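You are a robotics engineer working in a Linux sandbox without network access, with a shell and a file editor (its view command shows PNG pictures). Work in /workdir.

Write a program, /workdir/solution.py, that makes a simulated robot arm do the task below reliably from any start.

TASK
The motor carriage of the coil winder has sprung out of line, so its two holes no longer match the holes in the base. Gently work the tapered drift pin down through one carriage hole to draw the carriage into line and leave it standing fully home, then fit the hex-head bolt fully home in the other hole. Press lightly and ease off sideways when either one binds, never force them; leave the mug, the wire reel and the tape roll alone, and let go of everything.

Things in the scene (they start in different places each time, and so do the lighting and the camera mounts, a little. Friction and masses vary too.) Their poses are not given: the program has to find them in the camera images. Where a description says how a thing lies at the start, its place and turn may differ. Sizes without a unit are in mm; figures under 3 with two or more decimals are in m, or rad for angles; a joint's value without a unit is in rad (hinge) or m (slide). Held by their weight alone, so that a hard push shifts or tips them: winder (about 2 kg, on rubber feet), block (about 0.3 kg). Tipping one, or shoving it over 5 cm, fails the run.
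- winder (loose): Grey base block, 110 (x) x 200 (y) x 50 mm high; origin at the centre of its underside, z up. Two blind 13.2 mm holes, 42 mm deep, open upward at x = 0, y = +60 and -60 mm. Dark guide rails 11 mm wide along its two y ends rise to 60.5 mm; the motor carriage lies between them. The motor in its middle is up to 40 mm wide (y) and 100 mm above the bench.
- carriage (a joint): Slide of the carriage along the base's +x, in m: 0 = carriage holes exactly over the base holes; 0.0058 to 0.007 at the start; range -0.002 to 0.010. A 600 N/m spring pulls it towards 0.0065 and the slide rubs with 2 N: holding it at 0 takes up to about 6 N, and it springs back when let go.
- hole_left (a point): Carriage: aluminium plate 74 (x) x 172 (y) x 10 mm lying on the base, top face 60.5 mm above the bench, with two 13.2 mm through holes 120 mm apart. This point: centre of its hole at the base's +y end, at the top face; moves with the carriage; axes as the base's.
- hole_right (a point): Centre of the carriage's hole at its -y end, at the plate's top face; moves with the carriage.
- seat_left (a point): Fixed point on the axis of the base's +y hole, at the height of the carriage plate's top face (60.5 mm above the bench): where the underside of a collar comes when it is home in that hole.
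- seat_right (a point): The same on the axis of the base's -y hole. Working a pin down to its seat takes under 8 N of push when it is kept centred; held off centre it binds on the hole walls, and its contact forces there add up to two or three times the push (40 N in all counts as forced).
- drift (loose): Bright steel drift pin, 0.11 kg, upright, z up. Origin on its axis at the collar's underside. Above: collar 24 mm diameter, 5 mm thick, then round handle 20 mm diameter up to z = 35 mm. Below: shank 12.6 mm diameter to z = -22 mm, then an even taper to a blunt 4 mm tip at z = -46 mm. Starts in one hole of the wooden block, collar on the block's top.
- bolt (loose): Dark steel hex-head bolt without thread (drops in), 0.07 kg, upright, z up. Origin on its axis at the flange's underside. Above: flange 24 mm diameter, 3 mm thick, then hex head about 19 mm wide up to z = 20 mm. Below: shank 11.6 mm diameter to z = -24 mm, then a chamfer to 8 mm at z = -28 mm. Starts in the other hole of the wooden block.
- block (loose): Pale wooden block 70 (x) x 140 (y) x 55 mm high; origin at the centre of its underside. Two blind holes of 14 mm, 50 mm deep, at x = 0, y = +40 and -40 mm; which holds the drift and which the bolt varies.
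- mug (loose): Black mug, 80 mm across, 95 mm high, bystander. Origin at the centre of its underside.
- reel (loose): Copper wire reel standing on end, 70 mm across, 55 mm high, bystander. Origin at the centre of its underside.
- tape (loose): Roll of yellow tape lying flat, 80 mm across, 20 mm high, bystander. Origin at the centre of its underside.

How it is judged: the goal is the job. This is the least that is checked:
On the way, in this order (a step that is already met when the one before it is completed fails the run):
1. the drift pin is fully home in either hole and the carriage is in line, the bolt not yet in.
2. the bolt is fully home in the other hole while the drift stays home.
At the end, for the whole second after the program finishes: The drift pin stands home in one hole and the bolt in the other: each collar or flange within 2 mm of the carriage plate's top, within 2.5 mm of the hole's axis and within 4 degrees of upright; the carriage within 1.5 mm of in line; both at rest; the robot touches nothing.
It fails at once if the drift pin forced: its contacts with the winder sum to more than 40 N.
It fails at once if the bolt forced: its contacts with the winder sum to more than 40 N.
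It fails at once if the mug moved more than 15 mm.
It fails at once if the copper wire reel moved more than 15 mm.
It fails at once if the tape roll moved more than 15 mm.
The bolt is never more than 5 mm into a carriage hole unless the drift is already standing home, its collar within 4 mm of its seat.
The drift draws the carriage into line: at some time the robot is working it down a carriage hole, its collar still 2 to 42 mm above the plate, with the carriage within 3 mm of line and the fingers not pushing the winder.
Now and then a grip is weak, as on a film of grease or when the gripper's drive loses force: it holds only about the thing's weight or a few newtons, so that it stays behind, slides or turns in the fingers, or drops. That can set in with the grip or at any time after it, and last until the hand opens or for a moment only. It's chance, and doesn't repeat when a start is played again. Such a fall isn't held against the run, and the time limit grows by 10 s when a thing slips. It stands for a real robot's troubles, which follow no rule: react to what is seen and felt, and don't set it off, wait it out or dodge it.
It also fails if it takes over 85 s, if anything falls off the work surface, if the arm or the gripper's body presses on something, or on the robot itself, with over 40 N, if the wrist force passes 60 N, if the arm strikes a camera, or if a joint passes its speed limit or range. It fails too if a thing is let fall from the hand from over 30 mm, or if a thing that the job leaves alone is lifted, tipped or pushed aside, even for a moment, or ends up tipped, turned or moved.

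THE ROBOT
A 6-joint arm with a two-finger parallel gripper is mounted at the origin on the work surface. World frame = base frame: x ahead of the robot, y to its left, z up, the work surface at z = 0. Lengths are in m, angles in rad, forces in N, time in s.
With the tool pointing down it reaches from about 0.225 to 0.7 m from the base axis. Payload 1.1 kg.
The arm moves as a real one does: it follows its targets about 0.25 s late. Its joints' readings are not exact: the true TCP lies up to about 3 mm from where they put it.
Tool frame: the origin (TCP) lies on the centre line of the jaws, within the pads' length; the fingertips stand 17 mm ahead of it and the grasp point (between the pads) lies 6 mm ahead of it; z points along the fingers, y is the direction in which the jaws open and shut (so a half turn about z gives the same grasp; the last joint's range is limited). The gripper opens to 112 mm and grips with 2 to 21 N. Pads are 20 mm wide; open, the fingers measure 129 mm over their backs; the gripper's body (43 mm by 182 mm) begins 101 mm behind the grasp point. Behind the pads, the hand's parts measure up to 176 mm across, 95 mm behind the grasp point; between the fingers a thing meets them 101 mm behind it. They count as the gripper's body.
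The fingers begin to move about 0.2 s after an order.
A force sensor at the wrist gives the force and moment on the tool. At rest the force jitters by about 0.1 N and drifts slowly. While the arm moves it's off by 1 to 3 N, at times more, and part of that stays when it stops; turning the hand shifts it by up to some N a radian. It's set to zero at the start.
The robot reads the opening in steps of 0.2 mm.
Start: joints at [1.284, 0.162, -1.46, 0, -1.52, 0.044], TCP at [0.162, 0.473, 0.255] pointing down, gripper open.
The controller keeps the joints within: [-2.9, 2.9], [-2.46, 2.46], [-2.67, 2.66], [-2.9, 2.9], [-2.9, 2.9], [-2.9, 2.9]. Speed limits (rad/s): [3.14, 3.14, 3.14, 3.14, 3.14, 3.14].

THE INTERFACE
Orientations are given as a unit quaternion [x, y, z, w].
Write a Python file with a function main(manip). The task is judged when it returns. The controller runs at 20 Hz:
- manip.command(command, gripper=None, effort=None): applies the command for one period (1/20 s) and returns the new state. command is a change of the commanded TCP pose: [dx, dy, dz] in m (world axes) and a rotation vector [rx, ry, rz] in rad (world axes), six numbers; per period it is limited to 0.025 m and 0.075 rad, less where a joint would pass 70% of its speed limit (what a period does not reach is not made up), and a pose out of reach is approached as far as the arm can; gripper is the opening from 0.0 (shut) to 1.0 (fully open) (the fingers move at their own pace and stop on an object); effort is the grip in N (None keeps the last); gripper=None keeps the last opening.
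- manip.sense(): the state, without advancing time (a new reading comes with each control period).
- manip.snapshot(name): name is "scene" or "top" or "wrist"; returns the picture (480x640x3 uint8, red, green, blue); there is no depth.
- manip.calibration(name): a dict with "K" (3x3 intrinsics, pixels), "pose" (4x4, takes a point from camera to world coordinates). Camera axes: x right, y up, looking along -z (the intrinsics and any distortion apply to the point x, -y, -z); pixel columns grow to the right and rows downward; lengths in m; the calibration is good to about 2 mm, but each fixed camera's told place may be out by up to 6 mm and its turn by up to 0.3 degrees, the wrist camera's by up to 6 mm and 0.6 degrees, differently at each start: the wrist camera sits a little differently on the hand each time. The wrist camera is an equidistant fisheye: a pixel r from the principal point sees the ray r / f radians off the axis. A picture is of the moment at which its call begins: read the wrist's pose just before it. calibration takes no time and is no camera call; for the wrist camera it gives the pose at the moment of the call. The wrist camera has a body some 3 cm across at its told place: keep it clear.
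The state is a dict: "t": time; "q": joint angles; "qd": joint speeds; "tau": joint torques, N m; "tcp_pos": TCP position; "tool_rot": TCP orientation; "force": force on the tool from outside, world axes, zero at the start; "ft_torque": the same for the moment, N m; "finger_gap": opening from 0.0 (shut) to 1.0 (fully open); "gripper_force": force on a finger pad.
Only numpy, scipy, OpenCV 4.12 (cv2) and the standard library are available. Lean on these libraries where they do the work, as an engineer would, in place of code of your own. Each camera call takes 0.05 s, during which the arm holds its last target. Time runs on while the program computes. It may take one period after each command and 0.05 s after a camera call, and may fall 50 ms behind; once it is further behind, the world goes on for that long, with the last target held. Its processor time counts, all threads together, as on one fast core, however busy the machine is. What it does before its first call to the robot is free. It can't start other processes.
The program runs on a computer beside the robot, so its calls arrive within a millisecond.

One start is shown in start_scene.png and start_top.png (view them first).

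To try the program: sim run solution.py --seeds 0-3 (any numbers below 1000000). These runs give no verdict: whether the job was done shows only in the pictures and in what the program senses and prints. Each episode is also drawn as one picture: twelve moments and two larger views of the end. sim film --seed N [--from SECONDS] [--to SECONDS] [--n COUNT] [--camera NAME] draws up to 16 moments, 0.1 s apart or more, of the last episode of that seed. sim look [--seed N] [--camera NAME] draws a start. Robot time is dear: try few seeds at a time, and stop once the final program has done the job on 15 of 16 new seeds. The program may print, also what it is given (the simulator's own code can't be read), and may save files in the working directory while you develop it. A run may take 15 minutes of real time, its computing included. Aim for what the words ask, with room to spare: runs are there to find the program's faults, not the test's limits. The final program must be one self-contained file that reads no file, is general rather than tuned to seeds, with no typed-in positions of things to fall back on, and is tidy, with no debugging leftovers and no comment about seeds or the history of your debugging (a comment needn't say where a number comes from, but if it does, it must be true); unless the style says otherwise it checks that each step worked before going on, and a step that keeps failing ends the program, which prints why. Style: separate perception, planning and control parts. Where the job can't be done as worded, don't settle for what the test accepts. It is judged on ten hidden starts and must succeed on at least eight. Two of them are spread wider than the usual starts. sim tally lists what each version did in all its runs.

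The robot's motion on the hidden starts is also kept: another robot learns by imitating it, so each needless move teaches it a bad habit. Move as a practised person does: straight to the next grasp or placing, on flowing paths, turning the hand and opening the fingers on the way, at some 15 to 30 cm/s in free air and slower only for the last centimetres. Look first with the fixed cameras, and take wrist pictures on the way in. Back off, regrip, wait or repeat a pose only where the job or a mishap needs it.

View /workdir/start_scene.png

View /workdir/start_top.png

```bash
cd /workdir; ls -la; sim --help; nproc; python3 -V
```

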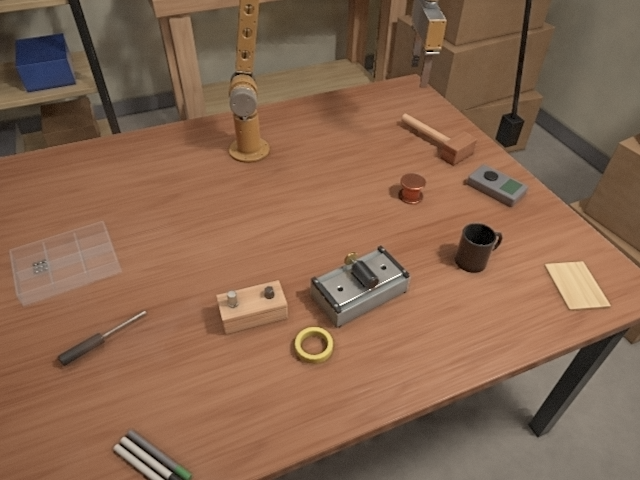

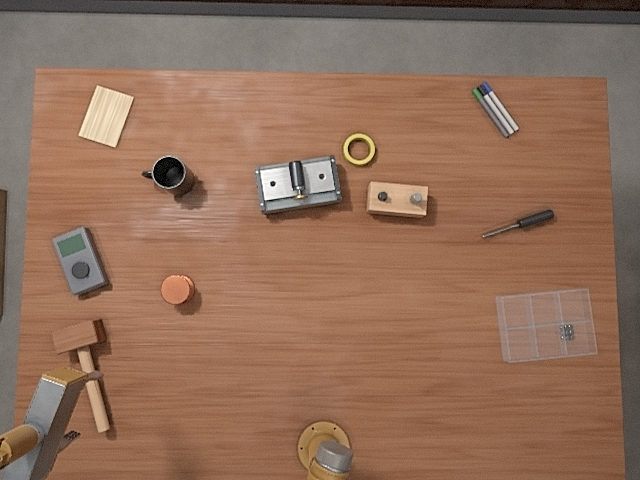

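```text
total 832
drwxr-xr-x  3 agent agent   4096 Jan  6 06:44 .
drwxr-xr-x 23 root  root    4096 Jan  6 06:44 ..
drwxr-xr-x  2 agent agent   4096 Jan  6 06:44 pics
-rw-r--r--  1 agent agent 396012 Jan  1  1970 start_scene.png
-rw-r--r--  1 agent agent 441350 Jan  1  1970 start_top.png
usage: sim [-h] {run,look,film,tally} ...

positional arguments:
  {run,look,film,tally}

options:
  -h, --help            show this help message and exit
4
Python 3.13.15
```

```bash
cd /workdir; ls pics; for c in run look film tally; do sim $c --help; done
cat > p0.py <<'E'
import numpy as np, cv2, pickle,time
def main(m):
    s=m.sense(); print(s)
    d={}
    for n in ("scene","top","wrist"):
        c=m.calibration(n); print(n,c)
        d[n]=(m.snapshot(n),c)
    pickle.dump((s,d),open("d0_%d.pkl"%int(time.time()*10),"wb"))
E
sim run p0.py --seeds 0; ls . pics
```

```text
usage: sim run [-h] [--seeds SEEDS] [--film] program

positional arguments:
  program

options:
  -h, --help     show this help message and exit
  --seeds SEEDS
  --film
usage: sim look [-h] [--seed SEED] [--camera CAMERA]

options:
  -h, --help       show this help message and exit
  --seed SEED
  --camera CAMERA
usage: sim film [-h] [--seed SEED] [--from START] [--to STOP] [--n N]
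                [--camera CAMERA]

options:
  -h, --help       show this help message and exit
  --seed SEED
  --from START
  --to STOP
  --n N
  --camera CAMERA
usage: sim tally [-h] [program]

positional arguments:
  program

options:
  -h, --help  show this help message and exit
seed 0: ran (1.45 s)
  peaks (forces smoothed over 0.04 s; joint_speed as a share of its limit): {'wrist_N': 0.01, 'joint_speed': 0.0}
  printed:
    {'t': 0.0, 'q': array([ 1.28363559,  0.16149345, -1.45996941,  0.00292997, -1.51722319,
            0.04370911]), 'qd': array([ 1.33892815e-03, -9.43654684e-04, -2.06956207e-03, -9.70347219e-04,
           -2.34816224e-03, -9.08560289e-05]), 'tau': array([ 8.19787694e-03, -1.19894658e+01,  9.04400650e+00, -4.57636843e-01,
           -1.42134297e-02,  4.02742850e-03]), 'tcp_pos': array([0.16192152, 0.47393845, 0.25533161]), 'tool_rot': array([ 8.13942424e-01,  5.80941888e-01,  2.43587862e-04, -2.04770438e-03]), 'force': array([0., 0., 0.]), 'ft_torque': array([-7.68901609e-05, -1.08186913e-03,  6.54433887e-04]), 'gripper_force': 0.0, 'finger_gap': 1.000116487455197}
    scene {'K': array([[503.88626183,   0.        , 321.94963248],
           [  0.        , 503.88626183, 241.79210904],
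           [  0.        ,   0.        ,   1.        ]]), 'pose': array([[ 0.42271344, -0.6574394 ,  0.62376821,  1.25820448],
           [ 0.90625501,  0.30368807, -0.29406703, -0.31475126],
           [ 0.00390029,  0.68959915,  0.72418078,  0.93186625],
           [ 0.        ,  0.        ,  0.        ,  1.        ]])}
    top {'K': array([[486.10748787,   0.        , 318.27379843],
           [  0.        , 486.10748787, 236.1397943 ],
           [  0.        ,   0.        ,   1.        ]]), 'pose': array([[-0.00734561,  0.99544741, -0.0950289 ,  0.41364132],
           [-0.99997095, -0.00711919,  0.00272155,  0.02593073],
           [ 0.00203263,  0.09504613,  0.99547079,  1.20195906],
           [ 0.        ,  0.        ,  0.        ,  1.        ]])}
    wrist {'K': array([[389.22458941,   0.        , 320.7135027 ],
           [  0.        , 389.22458941, 240.00792733],
           [  0.        ,   0.        ,   1.        ]]), 'pose': array([[ 0.94557672,  0.31522509,  0.08073288,  0.16384044],
           [-0.32538499,  0.91829246,  0.22552953,  0.54715914],
           [-0.00304383, -0.23952474,  0.97088549,  0.41312697],
           [ 0.        ,  0.        ,  0.        ,  1.        ]])}
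1 run
.:
d0_17992178740.pkl
p0.py
pics
start_scene.png
start_top.png

pics:
```

```bash
cd /workdir; for s in 1 2 3 4 5 6; do sim look --seed $s --camera top; done; sim look --seed 0 --camera wrist; ls . pics
```

```text
picture: /workdir/pics/look_1.png
picture: /workdir/pics/look_2.png
picture: /workdir/pics/look_3.png
picture: /workdir/pics/look_4.png
picture: /workdir/pics/look_5.png
picture: /workdir/pics/look_6.png
picture: /workdir/pics/look_7.png
.:
d0_17992178740.pkl
p0.py
pics
start_scene.png
start_top.png

pics:
look_1.png
look_2.png
look_3.png
look_4.png
look_5.png
look_6.png
look_7.png
```

```bash
cd /workdir; python3 -c "
import cv2,numpy as np
I=[cv2.imread(f'pics/look_{i}.png') for i in range(1,8)]
print([i.shape for i in I])
cv2.imwrite('m.png',np.vstack([np.hstack(I[0:3]),np.hstack(I[3:6])]))"
```

View /workdir/m.png

View /workdir/pics/look_7.png

```text
[(480, 640, 3), (480, 640, 3), (480, 640, 3), (480, 640, 3), (480, 640, 3), (480, 640, 3), (480, 640, 3)]
```

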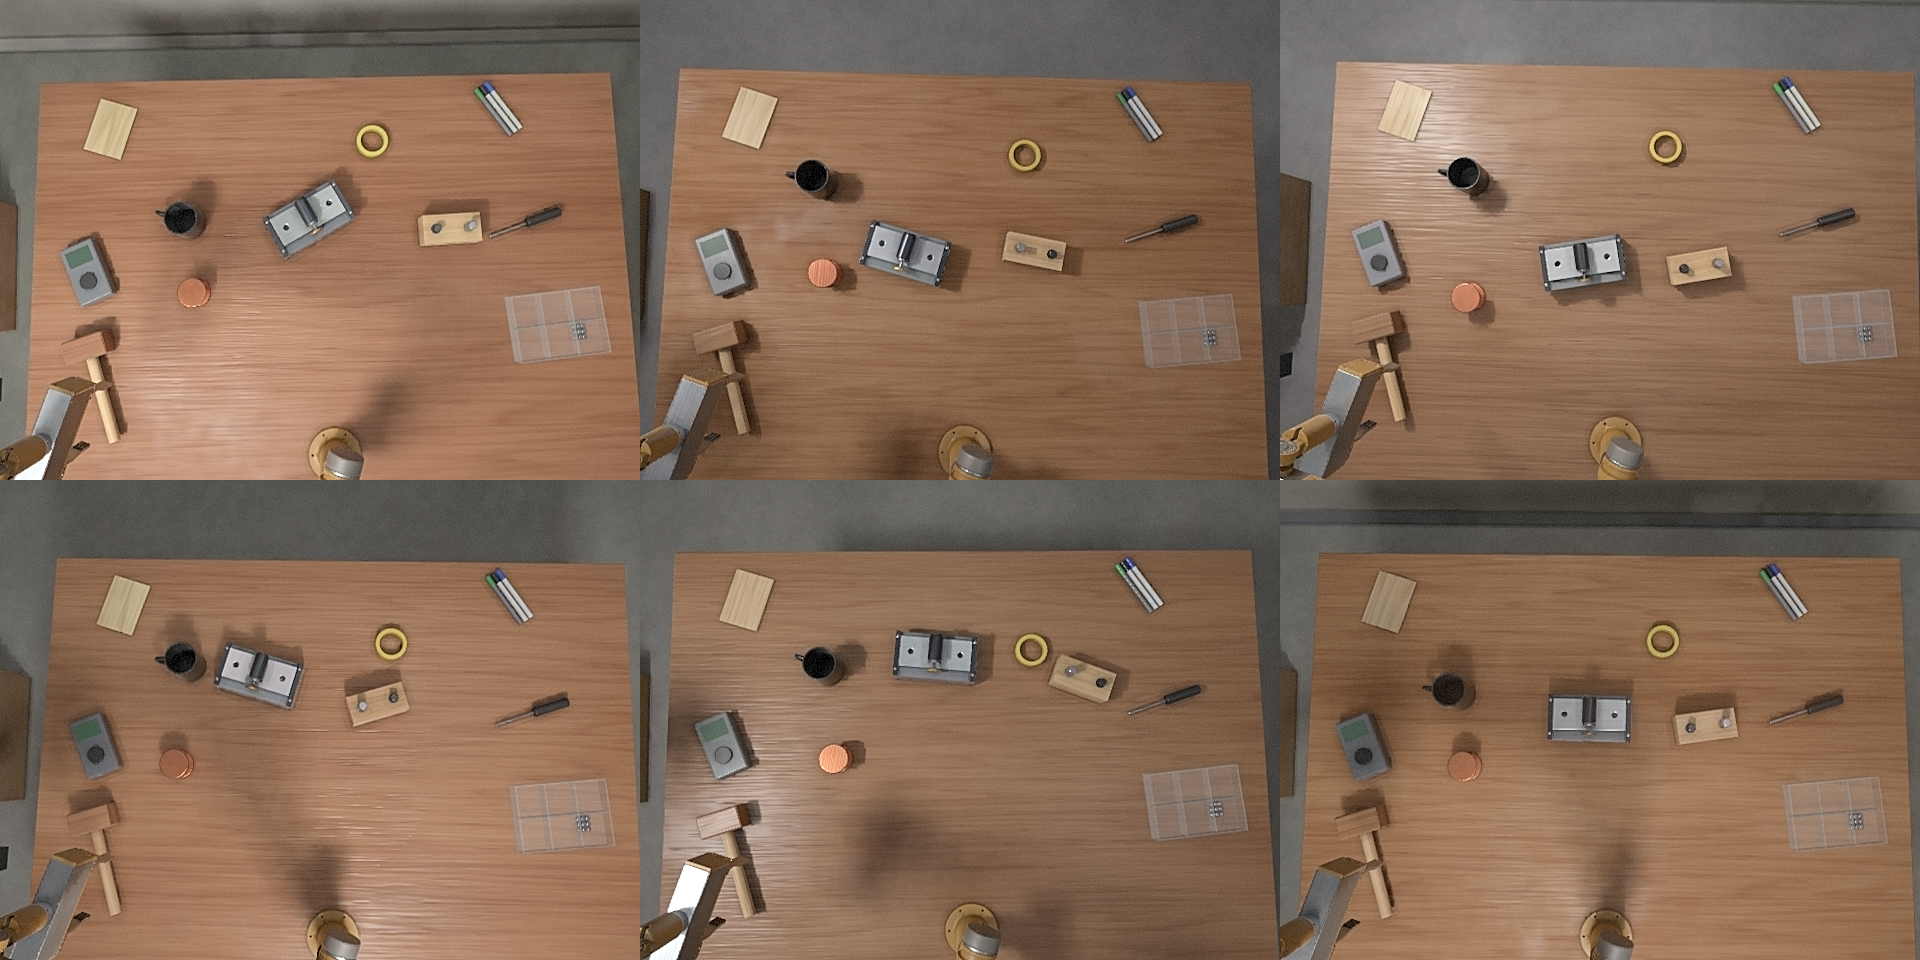

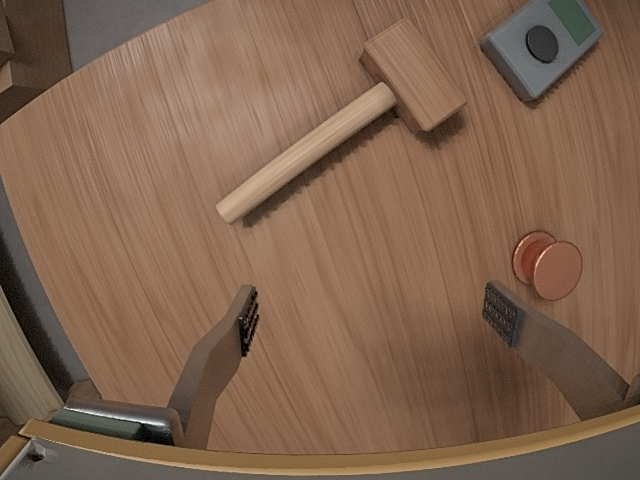

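```bash
cd /workdir; mkdir -p data; rm d0_*; cat > p0.py <<'E'
import numpy as np, cv2, pickle,time
def main(m):
    s=m.sense()
    d={}
    for n in ("scene","top","wrist"):
        c=m.calibration(n)
        d[n]=(m.snapshot(n),c)
    fn="data/d0_%d.pkl"%int(time.time()*10)
    pickle.dump((s,d),open(fn,"wb")); print(fn)
E
sim run p0.py --seeds 0-7 | grep -E "seed|data"; python3 -c "
import pickle,glob,numpy as np,cv2
from scipy.spatial.transform import Rotation as R
np.set_printoptions(precision=4,suppress=True,linewidth=150)
W=[]
for f in sorted(glob.glob('data/d0*')):
    s,d=pickle.load(open(f,'rb'))
    T=np.eye(4);T[:3,:3]=R.from_quat(s['tool_rot']).as_matrix();T[:3,3]=s['tcp_pos']
    X=np.linalg.inv(T)@d['wrist'][1]['pose']
    print(X[:3,3],R.from_matrix(X[:3,:3]).as_euler('xyz',degrees=True),d['wrist'][1]['K'][[0,0,1],[0,2,2]],s['tcp_pos'])
    W.append(d['wrist'][0][:,:,::-1])
cv2.imwrite('m.png',np.vstack([np.hstack(W[0:3]),np.hstack(W[3:6])]))
cv2.imwrite('m2.png',np.vstack([cv2.resize(d['top'][0][140:300,200:480,::-1],None,fx=4,fy=4,interpolation=cv2.INTER_CUBIC),cv2.resize(d['scene'][0][200:360,170:450,::-1],None,fx=4,fy=4,interpolation=cv2.INTER_CUBIC)]))
"
```

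View /workdir/m.png

View /workdir/m2.png

```text
seed 0: ran (1.45 s)
    data/d0_17992179632.pkl
seed 1: ran (1.45 s)
    data/d0_17992179649.pkl
seed 2: ran (1.45 s)
    data/d0_17992179646.pkl
seed 3: ran (1.45 s)
    data/d0_17992179644.pkl
seed 4: ran (1.45 s)
    data/d0_17992179668.pkl
seed 5: ran (1.45 s)
    data/d0_17992179679.pkl
seed 6: ran (1.45 s)
    data/d0_17992179683.pkl
seed 7: ran (1.45 s)
    data/d0_17992179692.pkl
[ 0.0703 -0.0225 -0.1575] [165.9825   0.0004  90.023 ] [389.2246 320.7135 240.0079] [0.1619 0.4739 0.2553]
[ 0.0703 -0.0225 -0.1575] [165.9826   0.0004  90.023 ] [389.2246 320.7135 240.0079] [0.1619 0.4739 0.2553]
[ 0.0703 -0.0224 -0.1575] [165.9827   0.0004  90.0229] [389.2246 320.7135 240.0079] [0.1619 0.4739 0.2553]
[ 0.0703 -0.0225 -0.1575] [165.9827   0.0003  90.0229] [389.2246 320.7135 240.0079] [0.1619 0.4739 0.2553]
[ 0.0703 -0.0225 -0.1575] [165.9826   0.0005  90.023 ] [389.2246 320.7135 240.0079] [0.1619 0.4739 0.2553]
[ 0.0703 -0.0225 -0.1575] [165.9825   0.0003  90.0231] [389.2246 320.7135 240.0079] [0.1619 0.4739 0.2553]
[ 0.0703 -0.0225 -0.1575] [165.9827   0.0004  90.0227] [389.2246 320.7135 240.0079] [0.1619 0.4739 0.2553]
[ 0.0703 -0.0225 -0.1575] [165.9827   0.0002  90.023 ] [389.2246 320.7135 240.0079] [0.1619 0.4739 0.2553]
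```

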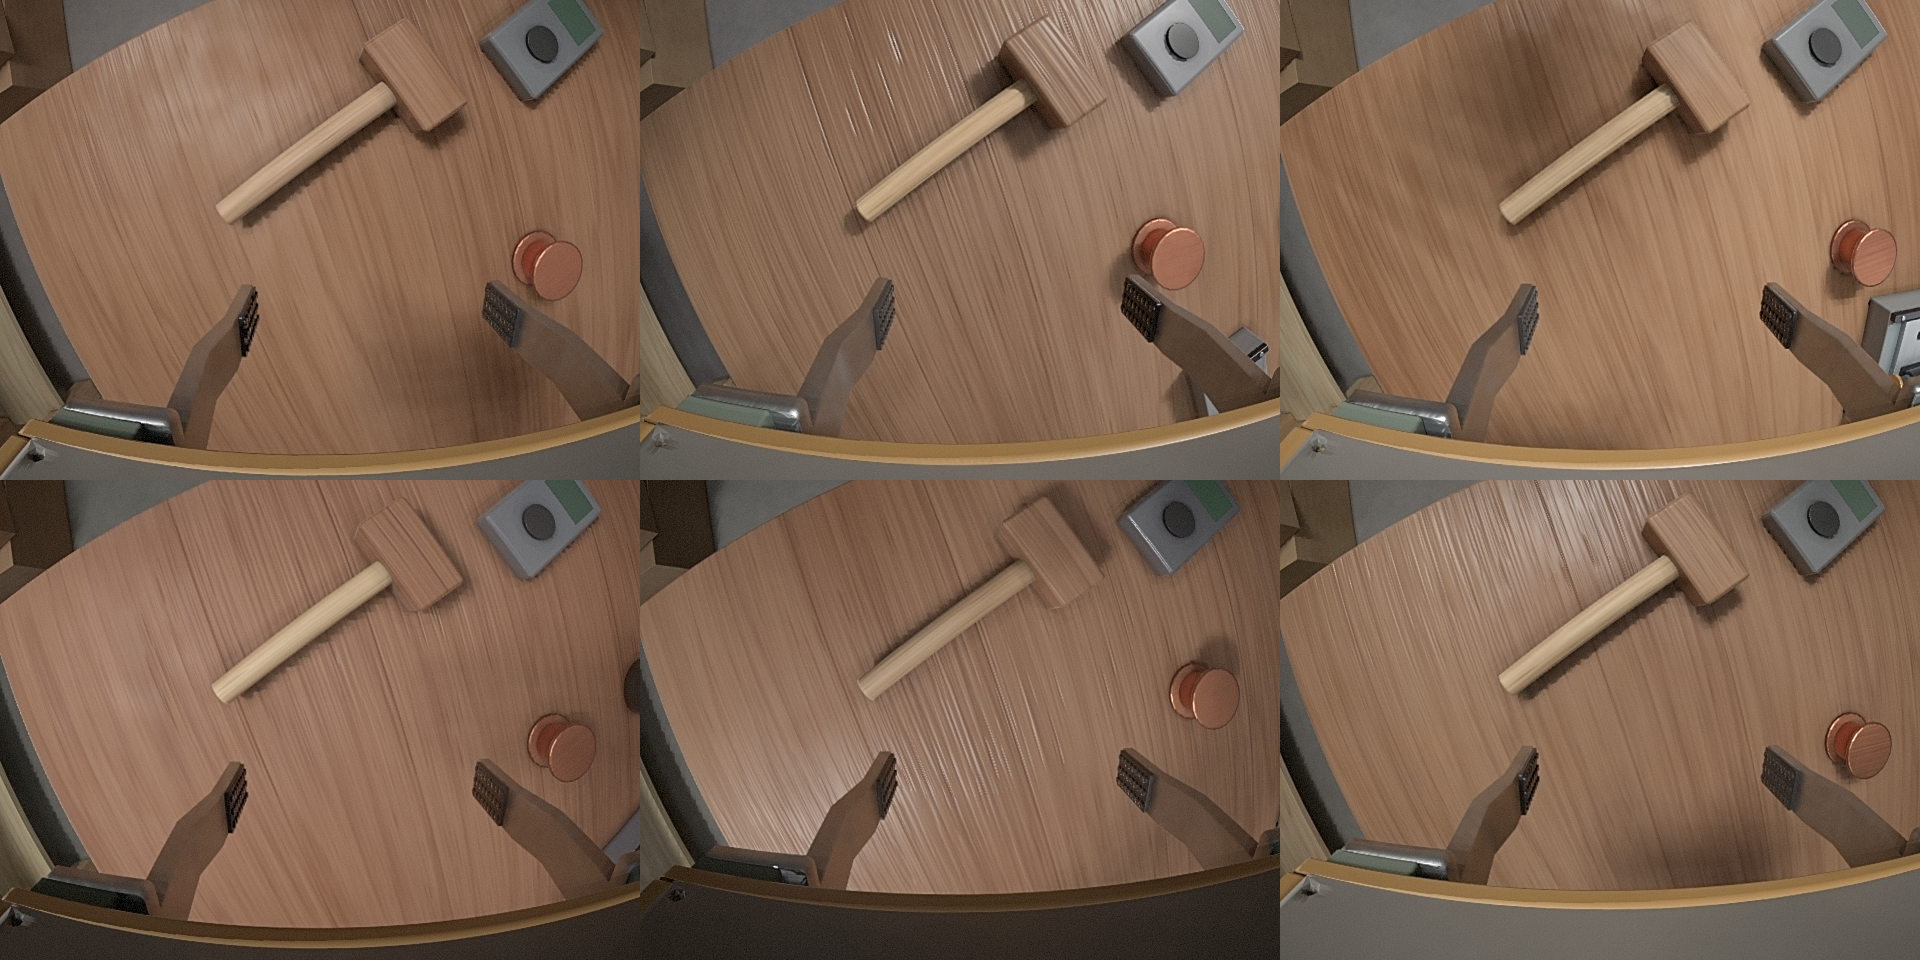

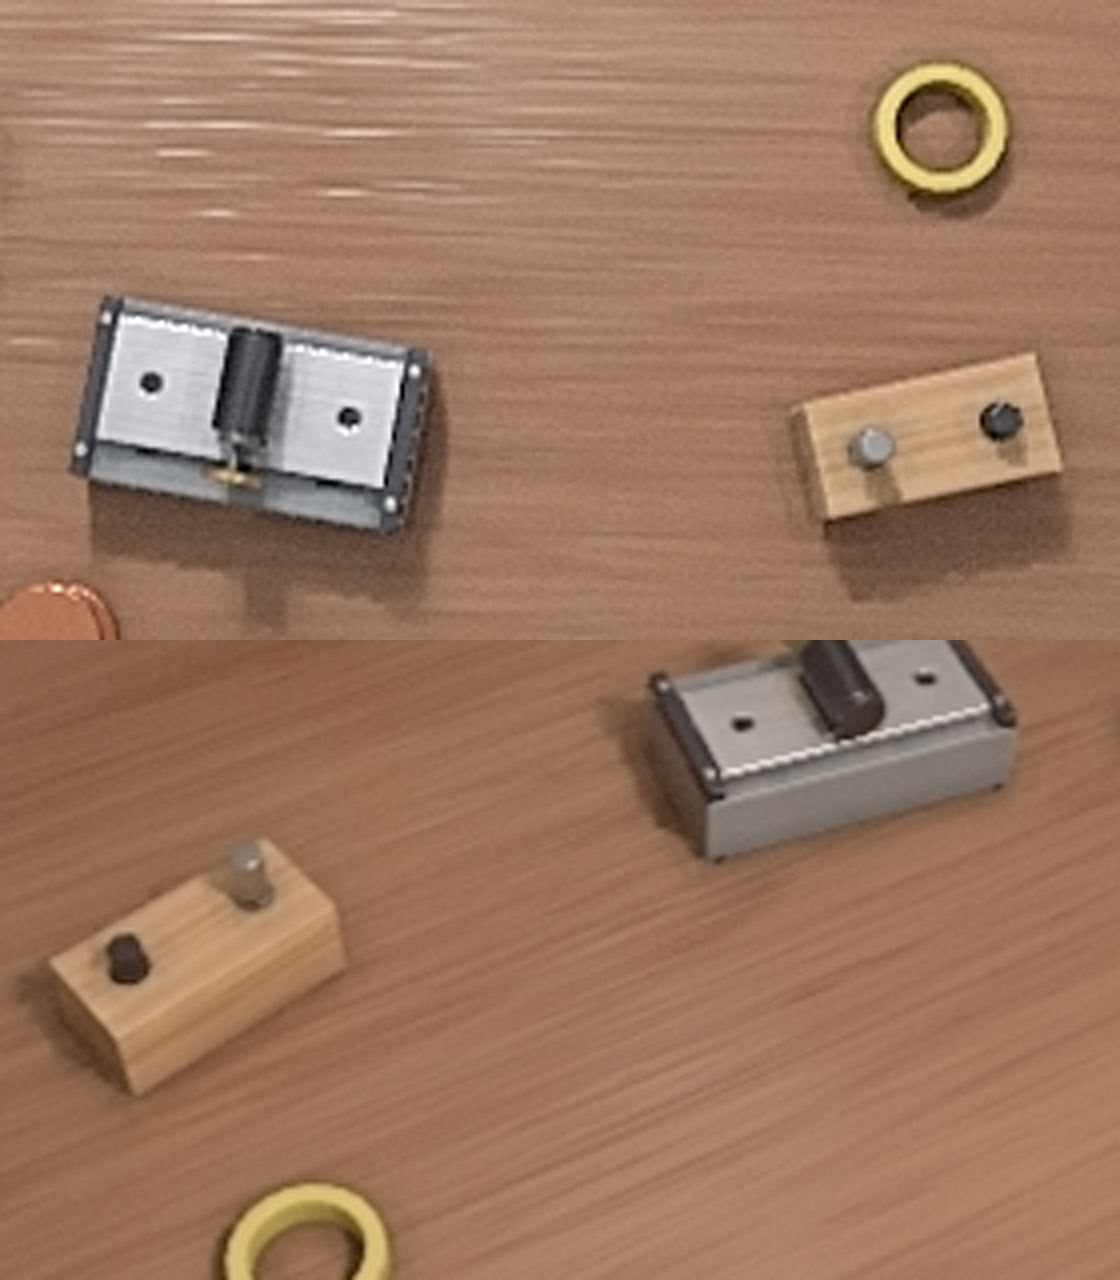

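```bash
cd /workdir; cat > base.py <<'E'
import numpy as np, cv2
from scipy.spatial.transform import Rotation
from scipy.optimize import least_squares
cv2.setNumThreads(1)
PLATE_Z=0.0605; BLOCK_Z=0.055
class View:
    def __init__(s,image,K,pose,fisheye=False):
        s.image,s.K,s.pose,s.fisheye=image,K,pose,fisheye
    def project(s,pts):
        p=(np.asarray(pts)-s.pose[:3,3])@s.pose[:3,:3]*[1,-1,-1]
        if s.fisheye:
            r=np.maximum(np.hypot(p[...,0],p[...,1]),1e-9)
            k=np.arctan2(r,p[...,2])/r
        else: k=1/p[...,2]
        return p[...,:2]*k[...,None]*s.K[0,0]+s.K[:2,2]
    def ray(s,px):
        u=(np.asarray(px,float)-s.K[:2,2])/s.K[0,0]
        if s.fisheye:
            a=np.maximum(np.linalg.norm(u,axis=-1,keepdims=True),1e-9)
            d=np.concatenate([u*np.sin(a)/a,np.cos(a)],-1)
        else: d=np.concatenate([u,np.ones_like(u[...,:1])],-1)
        return (d*[1,-1,-1])@s.pose[:3,:3].T
    def on_plane(s,px,z):
        d=s.ray(px); return s.pose[:3,3]+d*((z-s.pose[2,3])/d[...,2:])
    def sample(s,pts,image=None):
        px=s.project(pts).astype(np.float32)
        return cv2.remap(s.image if image is None else image,px[...,0],px[...,1],cv2.INTER_LINEAR,borderMode=cv2.BORDER_REPLICATE)
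def rot2(a): return np.array([[np.cos(a),-np.sin(a)],[np.sin(a),np.cos(a)]])
def grid(centre,half,step,z,yaw=0.):
    ax=[np.arange(-round(h/step),round(h/step)+1)*step for h in half]
    xy=np.stack(np.meshgrid(*ax,indexing='ij'),-1)@rot2(yaw).T+centre
    return np.dstack([xy,np.full(xy.shape[:2],z)])
def features(rgb):
    f=rgb.astype(np.float32)+8
    s=f.sum(-1)
    return np.dstack([np.log(s),(f[...,0]-f[...,2])/s*6,(f[...,1]-0.5*(f[...,0]+f[...,2]))/s*30])
def winder_look(xy):
    x,y=xy[...,0],np.abs(xy[...,1])
    base=(np.abs(x)<.055)&(y<.1)
    g=np.where(base,-.1,0.)
    g[(np.abs(x-.0065)<.037)&(y<.086)]=.5
    g[base&(y>.088)]=-.7
    g[(np.abs(x-.012)<.033)&(y<.016)]=-.9
    g[np.hypot(x-.0065,y-.06)<.0066]=-1.2
    return np.dstack([g,np.where(base,-1.,0.),0*g])
def block_look(xy):
    x,y=xy[...,0],np.abs(xy[...,1])
    top=(np.abs(x)<.035)&(y<.07); pin=np.hypot(x,y-.04)<.012
    return np.dstack([np.where(pin,-.5,.3*top),np.where(pin,-1.,0.),np.where(pin,-.2,.6*top)])
def match(view,look,z,centre,half,step,yaws,size):
    world=grid(centre,half,step,z)
    sig=step/0.0024*0.4
    F=view.sample(world,features(cv2.GaussianBlur(view.image,(0,0),sig)))
    best=(-1,)
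    for yaw in yaws:
        g=grid((0,0),(size,size),step/2,0,-yaw)
        n=2*round(size/step)+1
        T=cv2.resize(look(g).astype(np.float32),(n,n),interpolation=cv2.INTER_AREA)
        _,s,_,(j,i)=cv2.minMaxLoc(cv2.matchTemplate(F,T,cv2.TM_CCOEFF_NORMED))
        if s>best[0]: best=(s,world[i+n//2,j+n//2,:2],yaw)
    return best
def find(view,look,z,size,turn):
    s,c,yaw=match(view,look,z,(0.42,0),(.38,.62),.008,np.radians(np.arange(0,turn,12)),size)
    ys=np.radians(np.arange(-8,9,2))+yaw
    if turn>180: ys=np.r_[ys,ys+np.pi]
    return match(view,look,z,c,(size+.016,)*2,.002,ys,size)
E
cat > t1.py <<'E'
from base import *
import pickle,glob,time
O=[]
for f in sorted(glob.glob('data/d0*')):
    s,d=pickle.load(open(f,'rb'))
    v=View(d['top'][0],d['top'][1]['K'],d['top'][1]['pose'])
    t=time.process_time()
    w=find(v,winder_look,PLATE_Z,.12,360); b=find(v,block_look,BLOCK_Z,.088,180)
    print(w,b,time.process_time()-t)
    O.append(np.hstack([v.sample(grid(w[1],(.07,.12),.0007,PLATE_Z,w[2])),v.sample(grid(b[1],(.07,.09),.0007,BLOCK_Z,b[2]))])[::-1,::-1,::-1])
cv2.imwrite('m.png',np.hstack([np.vstack(O[:4]),np.vstack(O[4:])]))
E
python3 t1.py
```

View /workdir/m.png

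```text
(0.8257026672363281, array([0.624, 0.03 ]), np.float64(5.934119456780721)) (0.6225125193595886, array([ 0.622, -0.248]), np.float64(0.03490658503988659)) 0.28222585999999994
(0.8335713744163513, array([0.438, 0.086]), np.float64(0.17453292519943298)) (0.7006374597549438, array([ 0.438, -0.198]), np.float64(0.17453292519943298)) 0.275462117
(0.8319332003593445, array([0.484, 0.152]), np.float64(6.003932626860493)) (0.6861843466758728, array([ 0.494, -0.162]), np.float64(2.9670597283903604)) 0.2724215400000001
(0.7446045279502869, array([0.564, 0.06 ]), np.float64(0.4886921905584123)) (0.7285645604133606, array([ 0.532, -0.286]), np.float64(0.03490658503988659)) 0.2721053510000002
(0.8429731130599976, array([0.626, 0.192]), np.float64(6.003932626860493)) (0.6797747015953064, array([ 0.558, -0.1  ]), np.float64(0.3141592653589793)) 0.27459426099999984
(0.8392795324325562, array([0.658, 0.082]), np.float64(-0.10471975511965978)) (0.6496080160140991, array([ 0.602, -0.282]), np.float64(2.7576202181510405)) 0.2758537739999998
(0.8717358112335205, array([0.522, 0.042]), np.float64(0.0)) (0.5928311944007874, array([ 0.506, -0.24 ]), np.float64(0.1396263401595464)) 0.27903021299999997
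(0.7920299172401428, array([0.498, 0.182]), np.float64(6.14355896702004)) (0.714819610118866, array([ 0.496, -0.226]), np.float64(0.24434609527920614)) 0.2827194989999997
```

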